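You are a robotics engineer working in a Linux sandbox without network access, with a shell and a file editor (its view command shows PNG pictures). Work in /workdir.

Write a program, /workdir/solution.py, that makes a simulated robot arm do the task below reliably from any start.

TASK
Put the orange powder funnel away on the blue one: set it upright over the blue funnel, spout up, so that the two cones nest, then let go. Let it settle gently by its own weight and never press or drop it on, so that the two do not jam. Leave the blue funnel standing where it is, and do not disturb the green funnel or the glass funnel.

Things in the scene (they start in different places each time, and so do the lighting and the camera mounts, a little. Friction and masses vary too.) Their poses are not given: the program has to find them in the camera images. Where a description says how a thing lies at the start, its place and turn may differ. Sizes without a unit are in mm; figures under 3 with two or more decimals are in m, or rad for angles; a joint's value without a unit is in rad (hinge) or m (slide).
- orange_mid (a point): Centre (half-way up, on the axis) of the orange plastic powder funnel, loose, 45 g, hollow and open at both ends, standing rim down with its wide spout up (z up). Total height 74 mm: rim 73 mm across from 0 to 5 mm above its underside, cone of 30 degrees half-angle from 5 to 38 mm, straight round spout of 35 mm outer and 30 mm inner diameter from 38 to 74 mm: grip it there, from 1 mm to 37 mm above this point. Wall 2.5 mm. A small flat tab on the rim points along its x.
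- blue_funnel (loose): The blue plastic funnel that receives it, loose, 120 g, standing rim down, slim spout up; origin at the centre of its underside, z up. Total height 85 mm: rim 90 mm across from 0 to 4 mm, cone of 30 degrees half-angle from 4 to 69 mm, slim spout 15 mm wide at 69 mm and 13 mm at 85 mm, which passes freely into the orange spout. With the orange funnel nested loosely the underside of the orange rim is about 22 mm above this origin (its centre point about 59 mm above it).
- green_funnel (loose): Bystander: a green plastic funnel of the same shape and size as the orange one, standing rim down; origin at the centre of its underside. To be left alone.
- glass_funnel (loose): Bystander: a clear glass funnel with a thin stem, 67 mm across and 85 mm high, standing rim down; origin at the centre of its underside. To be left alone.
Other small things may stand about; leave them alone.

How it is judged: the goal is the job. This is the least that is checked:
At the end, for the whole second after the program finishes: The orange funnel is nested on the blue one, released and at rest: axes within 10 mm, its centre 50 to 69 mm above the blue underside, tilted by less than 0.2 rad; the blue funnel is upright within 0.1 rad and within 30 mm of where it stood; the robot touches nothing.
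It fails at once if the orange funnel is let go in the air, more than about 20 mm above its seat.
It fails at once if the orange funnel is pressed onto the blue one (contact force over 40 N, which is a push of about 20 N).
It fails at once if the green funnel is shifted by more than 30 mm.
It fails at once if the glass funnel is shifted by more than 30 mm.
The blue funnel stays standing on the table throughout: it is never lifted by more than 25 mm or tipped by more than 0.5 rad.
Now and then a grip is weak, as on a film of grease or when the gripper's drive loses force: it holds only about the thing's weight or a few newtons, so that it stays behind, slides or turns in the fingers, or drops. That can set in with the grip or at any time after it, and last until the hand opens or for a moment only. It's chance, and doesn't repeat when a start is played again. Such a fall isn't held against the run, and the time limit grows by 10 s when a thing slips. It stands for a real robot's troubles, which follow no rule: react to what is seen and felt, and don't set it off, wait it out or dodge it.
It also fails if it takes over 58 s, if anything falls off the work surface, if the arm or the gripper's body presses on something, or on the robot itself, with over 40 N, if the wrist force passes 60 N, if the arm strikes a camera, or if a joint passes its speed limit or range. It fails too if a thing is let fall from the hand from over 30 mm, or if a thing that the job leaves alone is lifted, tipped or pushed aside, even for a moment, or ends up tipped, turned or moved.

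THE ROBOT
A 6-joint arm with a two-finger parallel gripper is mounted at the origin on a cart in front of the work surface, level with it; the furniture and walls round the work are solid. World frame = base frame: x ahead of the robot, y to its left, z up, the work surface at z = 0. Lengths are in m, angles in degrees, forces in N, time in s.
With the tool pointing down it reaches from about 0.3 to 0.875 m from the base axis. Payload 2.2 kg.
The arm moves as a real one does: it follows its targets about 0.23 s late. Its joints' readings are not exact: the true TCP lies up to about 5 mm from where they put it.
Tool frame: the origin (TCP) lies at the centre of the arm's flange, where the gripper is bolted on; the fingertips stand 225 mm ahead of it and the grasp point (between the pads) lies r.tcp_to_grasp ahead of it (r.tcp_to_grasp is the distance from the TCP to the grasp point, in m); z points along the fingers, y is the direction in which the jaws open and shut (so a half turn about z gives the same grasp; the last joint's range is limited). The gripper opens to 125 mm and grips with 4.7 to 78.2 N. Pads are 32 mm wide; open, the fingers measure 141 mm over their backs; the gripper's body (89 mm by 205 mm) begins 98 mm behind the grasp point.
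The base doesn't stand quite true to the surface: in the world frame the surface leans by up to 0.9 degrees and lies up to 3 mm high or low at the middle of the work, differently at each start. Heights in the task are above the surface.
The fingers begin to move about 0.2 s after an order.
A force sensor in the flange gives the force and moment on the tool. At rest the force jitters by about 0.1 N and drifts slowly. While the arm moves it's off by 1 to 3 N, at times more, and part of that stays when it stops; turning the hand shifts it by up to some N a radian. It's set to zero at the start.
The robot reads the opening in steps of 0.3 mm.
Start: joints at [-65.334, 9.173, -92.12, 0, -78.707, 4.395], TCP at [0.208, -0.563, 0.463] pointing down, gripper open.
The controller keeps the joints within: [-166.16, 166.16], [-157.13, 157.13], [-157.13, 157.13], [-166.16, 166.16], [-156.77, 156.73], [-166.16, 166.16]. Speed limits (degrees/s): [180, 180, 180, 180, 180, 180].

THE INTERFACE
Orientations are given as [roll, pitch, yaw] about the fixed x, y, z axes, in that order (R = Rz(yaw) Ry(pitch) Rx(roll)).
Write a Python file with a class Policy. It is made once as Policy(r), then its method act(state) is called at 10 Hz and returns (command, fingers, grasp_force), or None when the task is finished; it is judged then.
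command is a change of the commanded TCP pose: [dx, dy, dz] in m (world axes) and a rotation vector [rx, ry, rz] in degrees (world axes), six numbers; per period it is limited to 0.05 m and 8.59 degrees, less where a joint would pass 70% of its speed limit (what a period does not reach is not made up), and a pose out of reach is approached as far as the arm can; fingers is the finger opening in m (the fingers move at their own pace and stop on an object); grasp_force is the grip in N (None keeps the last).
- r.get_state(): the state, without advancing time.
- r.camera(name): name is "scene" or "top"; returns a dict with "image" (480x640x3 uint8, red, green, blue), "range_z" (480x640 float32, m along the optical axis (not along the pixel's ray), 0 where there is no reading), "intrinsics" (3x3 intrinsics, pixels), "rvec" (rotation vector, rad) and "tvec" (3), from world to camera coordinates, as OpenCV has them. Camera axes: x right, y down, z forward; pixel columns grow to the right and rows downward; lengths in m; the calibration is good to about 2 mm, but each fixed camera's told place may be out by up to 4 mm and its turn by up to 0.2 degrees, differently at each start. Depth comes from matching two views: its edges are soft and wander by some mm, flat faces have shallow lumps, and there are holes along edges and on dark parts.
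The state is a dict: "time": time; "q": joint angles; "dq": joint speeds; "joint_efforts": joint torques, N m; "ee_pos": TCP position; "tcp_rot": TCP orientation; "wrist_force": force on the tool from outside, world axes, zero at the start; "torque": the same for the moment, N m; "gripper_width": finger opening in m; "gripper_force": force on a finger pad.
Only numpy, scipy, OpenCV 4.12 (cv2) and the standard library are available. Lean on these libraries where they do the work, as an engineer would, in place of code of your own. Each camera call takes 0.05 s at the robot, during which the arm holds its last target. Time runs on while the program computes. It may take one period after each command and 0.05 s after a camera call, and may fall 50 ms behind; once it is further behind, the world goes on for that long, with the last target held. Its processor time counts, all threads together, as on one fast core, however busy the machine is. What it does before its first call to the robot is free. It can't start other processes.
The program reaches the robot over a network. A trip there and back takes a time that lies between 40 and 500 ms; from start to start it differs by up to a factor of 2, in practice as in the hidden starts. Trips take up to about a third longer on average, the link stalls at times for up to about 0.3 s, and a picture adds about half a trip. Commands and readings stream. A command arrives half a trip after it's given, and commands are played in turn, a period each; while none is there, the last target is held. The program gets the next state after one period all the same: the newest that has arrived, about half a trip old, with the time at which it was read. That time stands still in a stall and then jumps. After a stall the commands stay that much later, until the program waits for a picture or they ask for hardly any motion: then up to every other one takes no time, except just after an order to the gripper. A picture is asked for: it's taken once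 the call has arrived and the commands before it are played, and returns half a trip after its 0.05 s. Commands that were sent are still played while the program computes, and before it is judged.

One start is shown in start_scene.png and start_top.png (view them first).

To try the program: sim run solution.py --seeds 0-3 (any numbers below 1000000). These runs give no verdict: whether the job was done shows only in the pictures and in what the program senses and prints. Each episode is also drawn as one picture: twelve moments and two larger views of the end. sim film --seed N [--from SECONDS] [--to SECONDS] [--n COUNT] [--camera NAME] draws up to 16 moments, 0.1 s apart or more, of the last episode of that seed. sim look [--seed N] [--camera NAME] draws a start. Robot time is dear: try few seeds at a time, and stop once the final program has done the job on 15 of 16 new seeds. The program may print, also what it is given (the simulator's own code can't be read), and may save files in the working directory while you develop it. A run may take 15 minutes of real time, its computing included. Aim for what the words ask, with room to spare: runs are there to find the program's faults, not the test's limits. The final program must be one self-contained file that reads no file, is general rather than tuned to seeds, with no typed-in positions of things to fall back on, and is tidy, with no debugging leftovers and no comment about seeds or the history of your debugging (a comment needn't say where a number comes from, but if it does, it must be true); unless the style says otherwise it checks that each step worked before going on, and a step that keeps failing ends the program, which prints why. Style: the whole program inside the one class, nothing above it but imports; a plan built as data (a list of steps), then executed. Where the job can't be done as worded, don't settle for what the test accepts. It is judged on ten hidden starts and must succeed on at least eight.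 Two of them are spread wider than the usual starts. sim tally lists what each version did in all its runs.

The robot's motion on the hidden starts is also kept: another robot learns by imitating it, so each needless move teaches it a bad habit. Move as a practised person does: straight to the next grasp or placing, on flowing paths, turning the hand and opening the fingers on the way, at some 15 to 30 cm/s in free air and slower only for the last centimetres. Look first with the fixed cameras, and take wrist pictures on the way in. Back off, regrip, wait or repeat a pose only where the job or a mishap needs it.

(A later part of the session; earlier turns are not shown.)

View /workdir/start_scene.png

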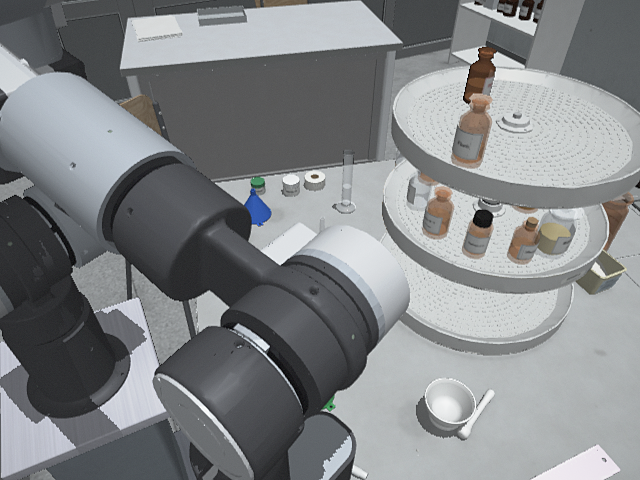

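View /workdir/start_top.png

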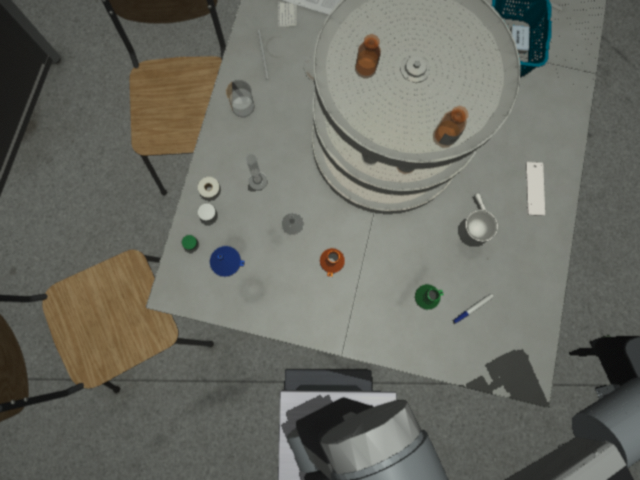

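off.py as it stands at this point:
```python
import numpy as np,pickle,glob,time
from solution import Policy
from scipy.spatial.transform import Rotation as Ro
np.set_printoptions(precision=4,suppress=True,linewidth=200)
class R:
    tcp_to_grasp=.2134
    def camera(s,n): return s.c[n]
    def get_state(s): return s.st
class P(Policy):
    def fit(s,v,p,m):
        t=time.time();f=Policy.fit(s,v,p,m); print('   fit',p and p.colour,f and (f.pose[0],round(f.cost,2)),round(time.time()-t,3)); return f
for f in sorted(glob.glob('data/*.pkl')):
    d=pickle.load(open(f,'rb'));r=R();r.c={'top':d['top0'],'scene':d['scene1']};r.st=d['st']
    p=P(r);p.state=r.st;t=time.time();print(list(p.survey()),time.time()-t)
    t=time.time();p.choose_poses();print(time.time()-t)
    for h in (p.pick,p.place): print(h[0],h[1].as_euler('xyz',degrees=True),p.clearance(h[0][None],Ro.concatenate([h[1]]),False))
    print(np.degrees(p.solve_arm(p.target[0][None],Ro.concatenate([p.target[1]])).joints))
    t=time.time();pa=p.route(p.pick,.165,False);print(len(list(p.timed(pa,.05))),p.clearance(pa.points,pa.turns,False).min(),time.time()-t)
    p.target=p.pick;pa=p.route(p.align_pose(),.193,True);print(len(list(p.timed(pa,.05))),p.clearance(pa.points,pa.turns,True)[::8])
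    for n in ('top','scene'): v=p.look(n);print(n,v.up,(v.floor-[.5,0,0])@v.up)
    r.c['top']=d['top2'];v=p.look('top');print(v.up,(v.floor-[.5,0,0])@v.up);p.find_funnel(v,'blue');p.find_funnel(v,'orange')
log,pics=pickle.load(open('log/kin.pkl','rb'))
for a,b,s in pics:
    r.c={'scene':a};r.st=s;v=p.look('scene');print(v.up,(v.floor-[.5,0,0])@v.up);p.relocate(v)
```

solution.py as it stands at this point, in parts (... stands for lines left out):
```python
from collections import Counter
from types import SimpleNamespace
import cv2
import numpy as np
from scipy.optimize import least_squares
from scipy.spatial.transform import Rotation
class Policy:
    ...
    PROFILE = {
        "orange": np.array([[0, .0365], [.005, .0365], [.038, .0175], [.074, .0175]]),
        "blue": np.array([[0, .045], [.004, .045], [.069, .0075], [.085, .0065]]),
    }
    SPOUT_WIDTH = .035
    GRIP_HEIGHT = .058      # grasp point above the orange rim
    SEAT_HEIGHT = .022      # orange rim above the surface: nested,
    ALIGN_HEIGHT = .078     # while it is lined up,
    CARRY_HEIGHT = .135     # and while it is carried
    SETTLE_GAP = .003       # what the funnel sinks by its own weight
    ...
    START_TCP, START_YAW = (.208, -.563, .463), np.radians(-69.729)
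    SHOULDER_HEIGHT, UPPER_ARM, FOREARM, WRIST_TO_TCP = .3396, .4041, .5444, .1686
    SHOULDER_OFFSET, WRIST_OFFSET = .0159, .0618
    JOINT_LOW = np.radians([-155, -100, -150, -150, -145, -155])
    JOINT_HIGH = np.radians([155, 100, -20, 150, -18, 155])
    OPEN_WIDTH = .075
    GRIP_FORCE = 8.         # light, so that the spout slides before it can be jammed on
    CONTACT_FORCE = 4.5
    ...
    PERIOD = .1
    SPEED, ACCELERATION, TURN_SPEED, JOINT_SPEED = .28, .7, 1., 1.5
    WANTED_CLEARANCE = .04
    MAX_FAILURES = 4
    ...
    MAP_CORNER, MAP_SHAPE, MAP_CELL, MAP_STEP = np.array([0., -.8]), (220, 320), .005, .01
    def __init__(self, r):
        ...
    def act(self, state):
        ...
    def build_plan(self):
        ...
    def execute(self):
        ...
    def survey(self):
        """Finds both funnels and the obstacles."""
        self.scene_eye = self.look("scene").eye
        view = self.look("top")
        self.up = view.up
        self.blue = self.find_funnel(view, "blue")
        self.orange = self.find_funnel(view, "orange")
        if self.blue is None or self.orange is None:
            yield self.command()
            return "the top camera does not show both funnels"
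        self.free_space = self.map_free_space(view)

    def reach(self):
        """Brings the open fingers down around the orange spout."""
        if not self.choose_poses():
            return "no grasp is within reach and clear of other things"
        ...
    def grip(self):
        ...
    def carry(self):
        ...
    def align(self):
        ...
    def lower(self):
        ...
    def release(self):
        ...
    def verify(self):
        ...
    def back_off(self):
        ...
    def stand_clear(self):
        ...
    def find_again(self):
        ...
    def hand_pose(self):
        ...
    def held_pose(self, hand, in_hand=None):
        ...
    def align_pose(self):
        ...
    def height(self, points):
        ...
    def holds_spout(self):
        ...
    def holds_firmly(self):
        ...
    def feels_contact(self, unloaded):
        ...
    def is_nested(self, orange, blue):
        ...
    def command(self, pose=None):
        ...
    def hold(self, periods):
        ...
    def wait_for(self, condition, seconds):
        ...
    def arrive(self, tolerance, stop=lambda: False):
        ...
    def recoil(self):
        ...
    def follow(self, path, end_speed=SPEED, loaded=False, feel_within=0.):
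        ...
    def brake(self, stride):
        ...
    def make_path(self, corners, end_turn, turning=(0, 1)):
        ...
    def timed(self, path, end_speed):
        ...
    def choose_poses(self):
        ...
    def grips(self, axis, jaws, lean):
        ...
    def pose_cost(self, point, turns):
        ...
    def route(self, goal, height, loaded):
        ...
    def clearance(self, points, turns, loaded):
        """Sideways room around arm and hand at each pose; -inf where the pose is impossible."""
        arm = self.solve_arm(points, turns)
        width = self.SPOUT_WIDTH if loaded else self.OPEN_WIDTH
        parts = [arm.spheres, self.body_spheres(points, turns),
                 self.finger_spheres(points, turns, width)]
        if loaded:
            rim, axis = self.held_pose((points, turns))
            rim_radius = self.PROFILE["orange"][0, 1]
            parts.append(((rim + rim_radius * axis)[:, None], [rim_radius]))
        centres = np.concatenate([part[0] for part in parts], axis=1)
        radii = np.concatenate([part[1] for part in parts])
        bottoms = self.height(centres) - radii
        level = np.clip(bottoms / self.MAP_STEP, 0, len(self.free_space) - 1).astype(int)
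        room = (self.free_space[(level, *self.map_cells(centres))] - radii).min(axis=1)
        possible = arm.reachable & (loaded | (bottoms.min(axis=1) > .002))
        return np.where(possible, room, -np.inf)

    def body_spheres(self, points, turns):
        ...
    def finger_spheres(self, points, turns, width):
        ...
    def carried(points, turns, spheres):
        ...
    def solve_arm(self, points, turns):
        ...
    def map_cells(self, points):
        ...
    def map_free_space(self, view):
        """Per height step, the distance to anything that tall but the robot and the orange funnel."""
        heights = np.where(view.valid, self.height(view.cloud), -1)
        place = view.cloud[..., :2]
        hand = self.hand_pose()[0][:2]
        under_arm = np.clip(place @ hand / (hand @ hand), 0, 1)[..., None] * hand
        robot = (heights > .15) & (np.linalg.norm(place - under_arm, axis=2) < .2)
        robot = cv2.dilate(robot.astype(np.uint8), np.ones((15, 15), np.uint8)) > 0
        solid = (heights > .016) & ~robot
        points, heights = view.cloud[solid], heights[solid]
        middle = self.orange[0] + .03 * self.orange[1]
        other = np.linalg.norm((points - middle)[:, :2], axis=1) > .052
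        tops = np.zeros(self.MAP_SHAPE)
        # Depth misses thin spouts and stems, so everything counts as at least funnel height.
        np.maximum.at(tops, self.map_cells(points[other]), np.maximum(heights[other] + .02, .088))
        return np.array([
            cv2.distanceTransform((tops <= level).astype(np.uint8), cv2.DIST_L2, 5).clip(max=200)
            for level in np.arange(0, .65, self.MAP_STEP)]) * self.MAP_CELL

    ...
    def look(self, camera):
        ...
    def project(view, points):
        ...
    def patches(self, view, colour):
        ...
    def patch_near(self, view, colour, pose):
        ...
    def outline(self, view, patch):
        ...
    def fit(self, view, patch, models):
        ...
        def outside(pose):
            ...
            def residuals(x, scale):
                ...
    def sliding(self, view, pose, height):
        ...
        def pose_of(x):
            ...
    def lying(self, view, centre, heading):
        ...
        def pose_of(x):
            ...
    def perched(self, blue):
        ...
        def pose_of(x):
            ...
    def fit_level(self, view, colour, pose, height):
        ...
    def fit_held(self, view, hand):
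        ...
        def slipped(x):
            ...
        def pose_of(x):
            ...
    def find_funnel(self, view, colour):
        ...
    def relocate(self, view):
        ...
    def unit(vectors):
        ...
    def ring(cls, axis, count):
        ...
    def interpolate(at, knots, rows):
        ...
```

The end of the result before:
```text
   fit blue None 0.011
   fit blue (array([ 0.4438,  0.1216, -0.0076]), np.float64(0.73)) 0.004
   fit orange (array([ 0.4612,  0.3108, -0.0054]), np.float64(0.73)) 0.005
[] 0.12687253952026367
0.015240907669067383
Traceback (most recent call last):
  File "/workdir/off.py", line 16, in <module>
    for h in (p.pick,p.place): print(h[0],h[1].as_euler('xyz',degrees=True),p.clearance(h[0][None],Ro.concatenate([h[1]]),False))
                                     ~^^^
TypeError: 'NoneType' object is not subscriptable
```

```bash
cd /workdir; cat > off2.py <<'E'
exec(open('off.py').read().split('for f in sorted')[0])
import cv2
for f in sorted(glob.glob('data/*.pkl')):
    d=pickle.load(open(f,'rb'));r=R();r.c={'top':d['top0'],'scene':d['scene1']};r.st=d['st']
    p=P(r);p.state=r.st;list(p.survey())
    for n in ('top','scene'): v=p.look(n);print(n,v.up,(v.floor-[.5,0,0])@v.up)
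    v=p.look('top')
    for c,po in (('blue',p.blue),('orange',p.orange)):
        px=p.outline(v,p.patch_near(v,c,po));ray=np.c_[px,np.ones(len(px))]@np.linalg.inv(v.projection).T
        X=v.eye+ray*((po[0][2]+.003-v.eye[2])/ray[:,2:]);print(c,np.percentile(np.linalg.norm((X-po[0])[:,:2],axis=1),[5,25,50,75,95]))
print(np.degrees(p.solve_arm(p.target[0][None],Ro.concatenate([p.target[1]])).joints))
cv2.imwrite('m1.png',np.hstack([(p.free_space[k]*2000).clip(0,255) for k in (3,12,30)]))
T=p.grips(p.up,p.ring(p.up,8),0);g=np.tile(p.blue[0]+[0,0,.083],(8,1));print(p.clearance(g,T,False))
E
python3 off2.py
```

```text
   fit blue None 0.011
   fit blue (array([ 0.4438,  0.1216, -0.0076]), np.float64(0.73)) 0.005
   fit orange (array([ 0.4612,  0.3108, -0.0054]), np.float64(0.73)) 0.005
top [-0.0036 -0.0116  0.9999] -0.008862900574672756
scene [-0.0085 -0.0201  0.9998] -0.003822930562924477
blue [0.0425 0.0432 0.0439 0.0445 0.0525]
orange [0.0353 0.0362 0.0364 0.0368 0.0467]
   fit blue (array([ 0.5899, -0.2449, -0.0003]), np.float64(0.82)) 0.009
   fit blue None 0.014
   fit orange (array([ 0.5526, -0.0575, -0.0007]), np.float64(0.68)) 0.005
top [-0.0155 -0.0006  0.9999] -0.0015207165776224844
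scene [-0.0171 -0.0033  0.9998] -0.007447748474198923
blue [0.042  0.0432 0.0442 0.0449 0.0512]
orange [0.0353 0.0357 0.0362 0.0367 0.0456]
   fit blue (array([ 0.4819, -0.3561, -0.003 ]), np.float64(0.82)) 0.006
   fit blue None 0.011
   fit orange (array([ 0.5662,  0.0524, -0.0034]), np.float64(0.62)) 0.006
top [ 0.0119 -0.0015  0.9999] -0.0027177242232511154
scene [ 0.0108 -0.0018  0.9999] -0.0054046829451128925
blue [0.0427 0.0434 0.0444 0.0449 0.0525]
orange [0.0354 0.0358 0.0362 0.0366 0.0454]
   fit blue None 0.007
   fit blue (array([0.6202, 0.0782, 0.0049]), np.float64(0.74)) 0.005
   fit orange (array([ 0.5092, -0.223 ,  0.0021]), np.float64(0.61)) 0.006
top [ 0.0001 -0.0092  1.    ] 0.0041443671733555395
scene [-0.001  -0.0118  0.9999] -0.0007690237221446593
blue [0.0426 0.0432 0.0441 0.0446 0.0513]
orange [0.0357 0.0363 0.0367 0.0373 0.0454]
[[-65.3373   9.2038 -92.1202   0.     -78.6759   4.3917]]
[-0.008 -0.008   -inf -0.008 -0.008 -0.008 -0.003 -0.008]
[ WARN:0@0.744] global loadsave.cpp:1063 imwrite_ Unsupported depth image for selected encoder is fallbacked to CV_8U.
```

```bash
cd /workdir; python3 - <<'E'
s=open('solution.py').read()
def rep(a,b):
    global s
    assert s.count(a)==1,a
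    s=s.replace(a,b)
rep('''        middle = self.orange[0] + .03 * self.orange[1]
        other = np.linalg.norm((points - middle)[:, :2], axis=1) > .052
''','''        other = ((np.linalg.norm((points - self.orange[0])[:, :2], axis=1) > .05)
                 & (np.linalg.norm((points - self.blue[0])[:, :2], axis=1) > .055)) | (heights > .1)
''')
rep('''"""Per height step, the distance to anything that tall but the robot and the orange funnel."""''','''"""Per height step, the distance to anything that tall but the robot and the two funnels."""''')
rep('''        possible = arm.reachable & (loaded | (bottoms.min(axis=1) > .002))
''','''        blue_radius = np.interp(bottoms, *self.PROFILE["blue"].T, right=-1)
        off_blue = np.linalg.norm((centres - self.blue[0])[..., :2], axis=2) - blue_radius - radii
        possible = arm.reachable & (loaded | (np.minimum(bottoms, off_blue).min(axis=1) > .002))
''')
rep('''        self.free_space = self.map_free_space(view)
''','''        self.free_space = self.map_free_space(view)
        # At mid-reach the surface is nearer to z = 0 than this camera's depth is to the truth.
        depth_error = .75 * ((view.floor - [.55, 0, 0]) @ view.up) * view.up
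        self.blue, self.orange = ((origin - depth_error, axis)
                                  for origin, axis in (self.blue, self.orange))
''')
open('solution.py','w').write(s)
E
cat > devtail.py <<'E'


import pickle, os
Base = Policy
class Policy(Base):
    def __init__(s, r):
        s.log=[]; s.pics=[]; s.extra={}
        class W:
            tcp_to_grasp=r.tcp_to_grasp
            def get_state(w): return r.get_state()
            def camera(w,n):
                c=r.camera(n); s.pics.append((n,c,r.get_state())); return c
        Base.__init__(s,W())
        np.set_printoptions(precision=1,suppress=True)
    def act(s,st):
        c=Base.act(s,st)
        s.log.append((st,s.target[0],s.target[1].as_matrix(),s.fingers))
        if c is None:
            name='%d_%d'%(s.blue[0][0]*1000,s.blue[0][1]*1000); print('log',name)
            pickle.dump((s.log,s.pics),open('/workdir/log/r_%s.pkl'%name,'wb'))
        return c
    def fit(s,v,p,m):
        f=Base.fit(s,v,p,m)
        if f or len(s.pics)>2: print('%.1f fit'%s.state['time'],p and p.colour,f and f.pose[0]*1e3,f and f.values*1e3,f and round(f.cost,2))
        return f
    def lower(s):
        print('shift',None if s.scene_shift is None else s.scene_shift*1e3,'move',(s.place[0]-s.target[0])*1e3,s.pick[1].as_euler('xyz',degrees=True),s.place[1].as_euler('xyz',degrees=True))
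        return (yield from Base.lower(s))
    def release(s):
        if PRE:
            yield from s.hold(2)
            s.look('scene')
        return (yield from Base.release(s))
PRE=True
E
OMP_NUM_THREADS=1 python3 off.py | grep -v fit; cat solution.py devtail.py > dev.py;  sim run dev.py --seeds 0-3
```

```text
[] 0.11638283729553223
0.015448331832885742
[0.461  0.31   0.0591] [-179.3652   -0.2896    7.4972] [0.0889]
[0.4435 0.1205 0.0819] [-179.3652   -0.2896    7.4972] [0.163]
[[-65.3373   9.2038 -92.1202   0.     -78.6759   4.3917]]
42 0.08892247956991195 0.0060961246490478516
18 [0.0945 0.0945 0.0945 0.0945 0.2553 0.2533 0.2504 0.2505 0.2485 0.2478 0.2358 0.2247 0.2107 0.2067 0.2017]
top [-0.0036 -0.0116  0.9999] -0.008862900574672756
scene [-0.0085 -0.0201  0.9998] -0.003822930562924477
[-0.0029 -0.0118  0.9999] -0.009096553580862452
[] 0.10210990905761719
0.0163571834564209
[ 0.5517 -0.0575  0.0578] [179.7976 -12.8676  15.0433] [0.0609]
[ 0.5886 -0.245   0.0833] [179.7976 -12.8676  15.0433] [0.0509]
[[-65.3373   9.2038 -92.1202   0.     -78.6759   4.3917]]
31 0.0609379945397377 0.006357669830322266
18 [0.0664 0.0664 0.0654 0.0654 0.0654 0.0644 0.0565 0.0485 0.0415 0.0345 0.0334 0.0365 0.0364 0.0384 0.0404]
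top [-0.0155 -0.0006  0.9999] -0.0015207165776224844
scene [-0.0171 -0.0033  0.9998] -0.007447748474198923
[-0.0149 -0.0009  0.9999] -0.001589243148865035
[] 0.08998894691467285
0.014528989791870117
[0.5669 0.0523 0.0571] [-179.8273    0.667     7.5015] [0.0599]
[ 0.4829 -0.3563  0.0825] [-179.8273    0.667     7.5015] [0.062]
[[-65.3373   9.2038 -92.1202   0.     -78.6759   4.3917]]
35 0.056875984609127045 0.005952358245849609
26 [0.0599 0.0599 0.0599 0.0599 0.0599 0.059  0.064  0.07   0.082  0.094  0.1059 0.1139 0.116  0.1289 0.1288]
top [ 0.0119 -0.0015  0.9999] -0.0027177242232511154
scene [ 0.0108 -0.0018  0.9999] -0.0054046829451128925
[ 0.0125 -0.0015  0.9999] -0.0027062641243787407
[] 0.0912933349609375
0.01491093635559082
[ 0.5092 -0.2235  0.057 ] [-179.8046    0.4922  -67.4991] [0.0439]
[0.6203 0.0775 0.0847] [-179.8046    0.4922  -67.4991] [0.0509]
[[-65.3373   9.2038 -92.1202   0.     -78.6759   4.3917]]
26 0.04392249459028244 0.005774497985839844
23 [0.0439 0.0439 0.0439 0.0439 0.045  0.045  0.05   0.049  0.0509 0.0499 0.0449 0.047  0.046  0.05   0.0569]
top [ 0.0001 -0.0092  1.    ] 0.0041443671733555395
scene [-0.001  -0.0118  0.9999] -0.0007690237221446593
[-0.0007 -0.0085  1.    ] 0.004141597444144614
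[ 0.0009 -0.0123  0.9999] -0.00012903675972586153
[-0.     -0.0121  0.9999] -7.259973213667133e-05
[ 0.0001 -0.0124  0.9999] -4.865346627096365e-05
[ 0.0013 -0.0118  0.9999] -0.00027410311762079184
seed 0: ran (12.38 s, 0.24 s of it while the program computed)
  peaks (forces smoothed over 0.04 s; joint_speed as a share of its limit): {'wrist_N': 5.09, 'joint_speed': 0.16}
  printed:
    0.6 fit blue [620.4  78.2   4.6] [ 8.7 -0.7] 0.73
    0.6 fit orange [ 509.1 -222.9    2.2] [ 6.4 -9.8] 0.56
    4.5 fit orange [ 507.4 -218.5   -2.3] [-1.7  4.4] 0.42
    7.3 fit blue [620.4  82.8   0.9] [0.  4.6] 1.07
    7.3 fit orange [619.7  85.6  80.9] [-1.   8.5] 0.62
    7.3 fit orange [618.   82.1  84. ] [-9.9 -4.5 -0.5 -0.7] 0.63
    The funnel has moved in the fingers: -4 mm down, -1 degrees round.
    shift [-1.7  4.4 -2. ] move [  2.1  -0.1 -56.2] [-179.5    0.1    0. ] [-179.4   -0.5   -0. ]
    10.9 fit blue None None None
    10.9 fit orange [618.8  81.6  24.4] [-1.6  3.5  0.8 71.6 77.7] 0.69
    10.9 fit orange [618.8  81.6  24.4] [-1.6  3.5  0.8 71.6 77.7] 0.69
    The orange funnel is nested on the blue one.
    log 620_78
seed 1: ran (21.81 s, 0.43 s of it while the program computed)
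  peaks (forces smoothed over 0.04 s; joint_speed as a share of its limit): {'wrist_N': 2.65, 'joint_speed': 0.19}
  printed:
    0.6 fit blue [ 481.9 -356.2   -3. ] [  4.6 -11.1] 0.8
    0.6 fit orange [566.1  52.4  -3.5] [10.1  1. ] 0.63
    5.5 fit orange [572.1  61.1  -6.4] [6.  8.6] 0.76
    8.7 fit blue None None None
    8.7 fit orange [ 489.7 -351.7   74.3] [6.3 4. ] 0.81
    8.7 fit orange [ 494.1 -347.    63.2] [76.2 10.3  0.4  0.5] 1.38
    The funnel has moved in the fingers: 10 mm down, 4 degrees round.
    The scene camera's view is blocked: placing by the top camera and by feel.
    shift [ 5.9  8.6 -5.9] move [ -0.7   0.  -53. ] [-179.8    0.7    7.5] [-179.8    0.7    7.5]
    12.2 fit blue None None None
    12.2 fit orange [ 488.5 -353.8   15.3] [ 6.3  2.4 -6.3 13.3  8.2] 1.0
    12.2 fit orange [ 488.5 -353.8   15.3] [ 6.3  2.4 -6.3 13.3  8.2] 1.0
    12.2 s: verify failed: the orange funnel is not seated
    12.8 fit blue None None None
    12.8 fit orange [ 488.3 -354.    15.6] [ 6.2  2.2 -5.9 18.1 11.2] 0.91
    12.8 fit orange [ 488.3 -354.    15.6] [ 6.2  2.2 -5.9 18.1 11.2] 0.91
    14.9 fit orange [ 488.1 -352.9   15.6] [-0.3  1.2] 1.04
    16.7 fit blue None None None
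    16.7 fit orange [ 482.2 -354.6   73.9] [-0.7  1.5] 0.8
    16.7 fit orange [ 483.2 -353.5   71. ] [12.3  2.3  0.2 -1.3] 0.97
    The scene camera's view is blocked: placing by the top camera and by feel.
    shift [-0.4  1.2 -5.7] move [ -0.7   0.  -53. ] [179.7   1.8   7.5] [-179.9    0.7    7.5]
    20.3 fit blue None None None
    20.3 fit orange [ 485.1 -353.6   13.4] [  2.9   2.6  -8.1 -45.8  -3.8] 0.96
    20.3 fit orange [ 485.1 -353.6   13.4] [  2.9   2.6  -8.1 -45.8  -3.8] 0.96
    The orange funnel is nested on the blue one.
    log 481_-356
seed 2: ran (13.18 s, 0.25 s of it while the program computed)
  peaks (forces smoothed over 0.04 s; joint_speed as a share of its limit): {'wrist_N': 1.9, 'joint_speed': 0.24}
  printed:
    0.5 fit blue [443.7 121.5  -7.9] [5.  2.5] 0.72
    0.5 fit orange [461.2 310.9  -5.7] [ 5.8 10.1] 0.75
    6.0 fit orange [456.6 323.4  -1.7] [-4.6 12.3] 0.85
    8.3 fit blue [439.7 129.1  -4.2] [-4.   7.6] 1.05
    8.3 fit orange [439.6 132.1  75.5] [-4.  10.7] 0.99
    8.3 fit orange [440.3 134.   74. ] [23.9  1.3 -0.  -0.1] 1.18
    shift [-4.6 12.4 -3.1] move [  0.2  -2.6 -53. ] [-179.4   -0.4    7.5] [-179.3   -0.4    7.5]
    11.7 fit blue None None None
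    11.7 fit orange [439.1 123.8  20. ] [-4.5  2.6 -0.6  2.9 72.2] 0.89
    11.7 fit orange [439.1 123.8  20. ] [-4.5  2.6 -0.6  2.9 72.2] 0.89
    The orange funnel is nested on the blue one.
    log 443_121
seed 3: ran (12.6 s, 0.26 s of it while the program computed)
  peaks (forces smoothed over 0.04 s; joint_speed as a share of its limit): {'wrist_N': 1.94, 'joint_speed': 0.17}
  printed:
    0.6 fit blue [ 590.  -245.    -0.5] [ 8.9 -9.4] 0.92
    0.6 fit orange [552.7 -57.4  -0.8] [ 6.7 -3. ] 0.66
    5.1 fit orange [555.2 -53.8  -7. ] [2.4 3.2] 0.85
    7.5 fit blue [ 592.7 -238.8   -6.9] [2.6 6.1] 1.11
    7.5 fit orange [ 592.2 -240.5   73.1] [2.8 4.1] 0.83
    7.5 fit orange [ 593.  -239.9   72.6] [30.8  0.2 -0.2 -1.1] 0.9
    shift [ 2.5  3.2 -7.3] move [  0.4   2.1 -53. ] [179.8 -12.8  15. ] [179.9 -12.9  15.1]
    11.1 fit blue None None None
    11.1 fit orange [ 591.9 -240.    16.2] [  2.2   5.   -5.9 -19.4 -40.5] 0.88
    11.1 fit orange [ 591.9 -240.    16.2] [  2.2   5.   -5.9 -19.4 -40.5] 0.88
    The orange funnel is nested on the blue one.
    log 589_-244
seed 0 drawn, picture: /workdir/pics/film_9_0.png
seed 1 drawn, picture: /workdir/pics/film_9_1.png
seed 2 drawn, picture: /workdir/pics/film_9_2.png
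seed 3 drawn, picture: /workdir/pics/film_9_3.png
4 run
```

View /workdir/pics/film_9_1.png

```bash
cd /workdir; cat > ov.py <<'E'
import numpy as np,pickle,glob,time,cv2,sys
from solution import Policy
from scipy.spatial.transform import Rotation as Ro
np.set_printoptions(precision=1,suppress=True,linewidth=200)
class R:
    tcp_to_grasp=.2134
    def camera(s,n): return s.c
    def get_state(s): return s.st
if __name__=='__main__':
  rows=[]
  for f in sys.argv[1:]:
    log,pics=pickle.load(open(f,'rb'));r=R();p=Policy(r);row=[]
    for n,c,st in pics[2:6]:
        r.c,r.st=c,st;v=p.look(n);g=p.hand_pose()[0]
        u=p.project(v,np.r_[g[:2],.06]).astype(int)-50
        im=cv2.resize(c['image'][u[1]:u[1]+100,u[0]:u[0]+100,::-1],None,fx=5,fy=5,interpolation=0)
        for col in ('orange','blue'):
            for pa in p.patches(v,col):
                for x in p.outline(v,pa): cv2.circle(im,tuple(((x-u+.5)*5).astype(int).tolist()),1,(0,255,0) if col=='orange' else (0,255,255),-1)
        row.append(im); print(f,v.up*1e3,(v.floor-[.55,0,0])@v.up*1e3)
    rows.append(np.hstack(row+[0*im]*(4-len(row))))
  cv2.imwrite('m1.png',np.vstack(rows))
E
python3 ov.py log/r_*.pkl
```

View /workdir/m1.png

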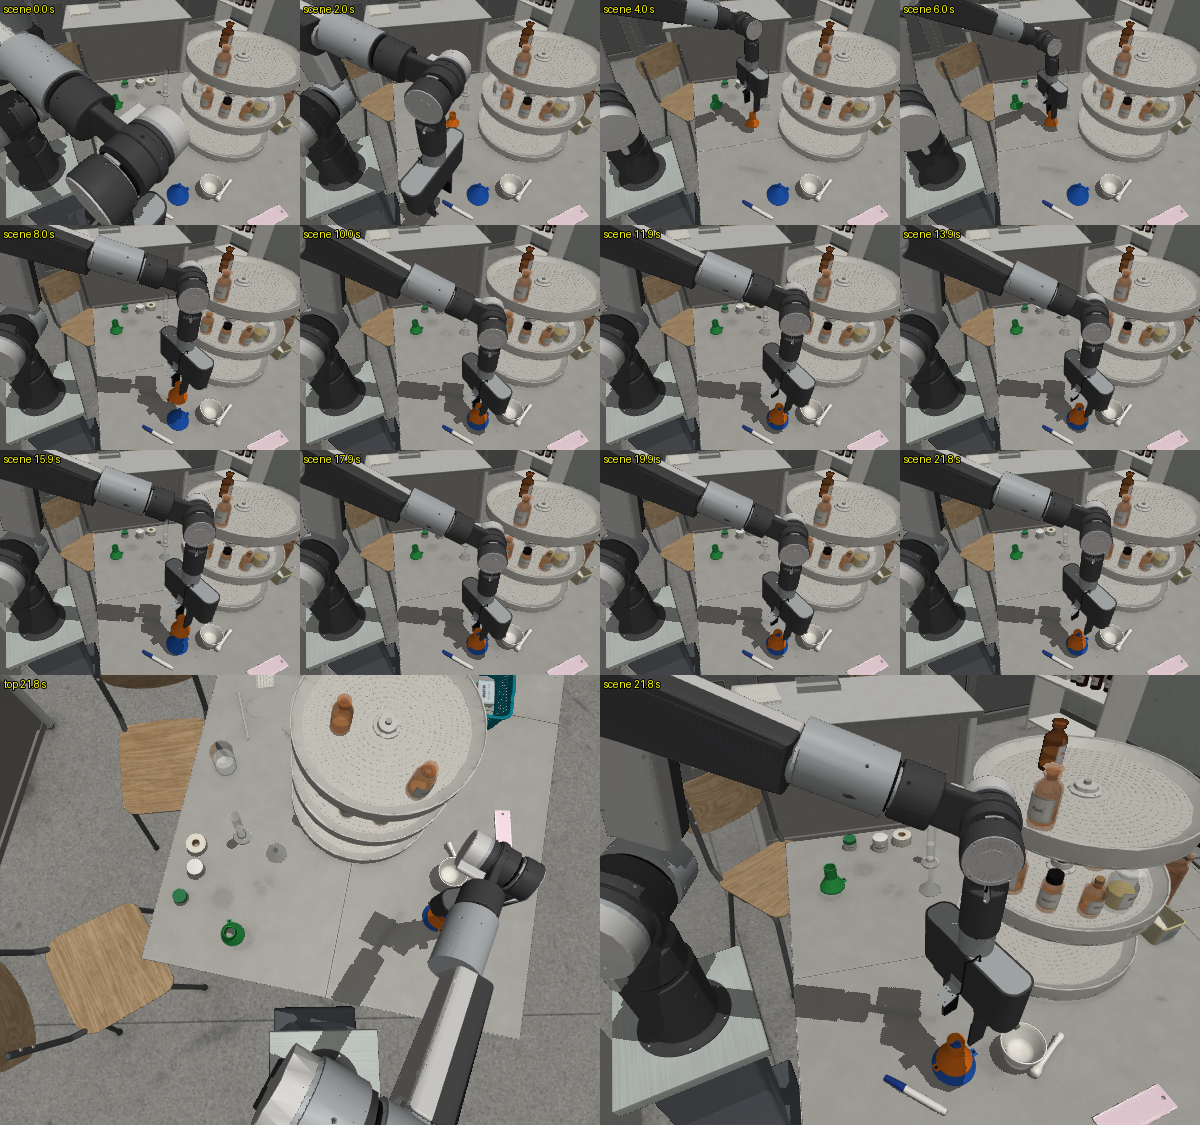

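```text
log/r_443_121.pkl [ -4.7 -14.3 999.9] -5.5477082779446185
log/r_443_121.pkl [ -5.8 -14.4 999.9] -5.412523386511095
log/r_443_121.pkl [ -4.8 -13.1 999.9] -5.801484298225737
log/r_443_121.pkl [ -4.7 -13.8 999.9] -5.625809706212013
log/r_481_-356.pkl [ 12.5  -0.4 999.9] -6.292887581520955
log/r_481_-356.pkl [ 11.9  -0.9 999.9] -5.921164118306501
log/r_481_-356.pkl [ 12.8  -0.2 999.9] -6.331313867875802
log/r_481_-356.pkl [ 11.9   0.1 999.9] -6.458334595004857
log/r_589_-244.pkl [-17.8  -2.4 999.8] -6.904695293430524
log/r_589_-244.pkl [-17.2  -2.4 999.8] -7.062968306897788
log/r_589_-244.pkl [-17.8  -2.  999.8] -6.988711536433972
log/r_589_-244.pkl [-18.1  -2.  999.8] -6.973126893659091
log/r_620_78.pkl [  1.7 -12.4 999.9] -0.21442481437465116
log/r_620_78.pkl [  0.1 -12.1 999.9] -0.069506704507227
log/r_620_78.pkl [  1.1 -12.3 999.9] -0.2816628411107618
log/r_620_78.pkl [  0.4 -12.9 999.9] -0.16570107857460797
```

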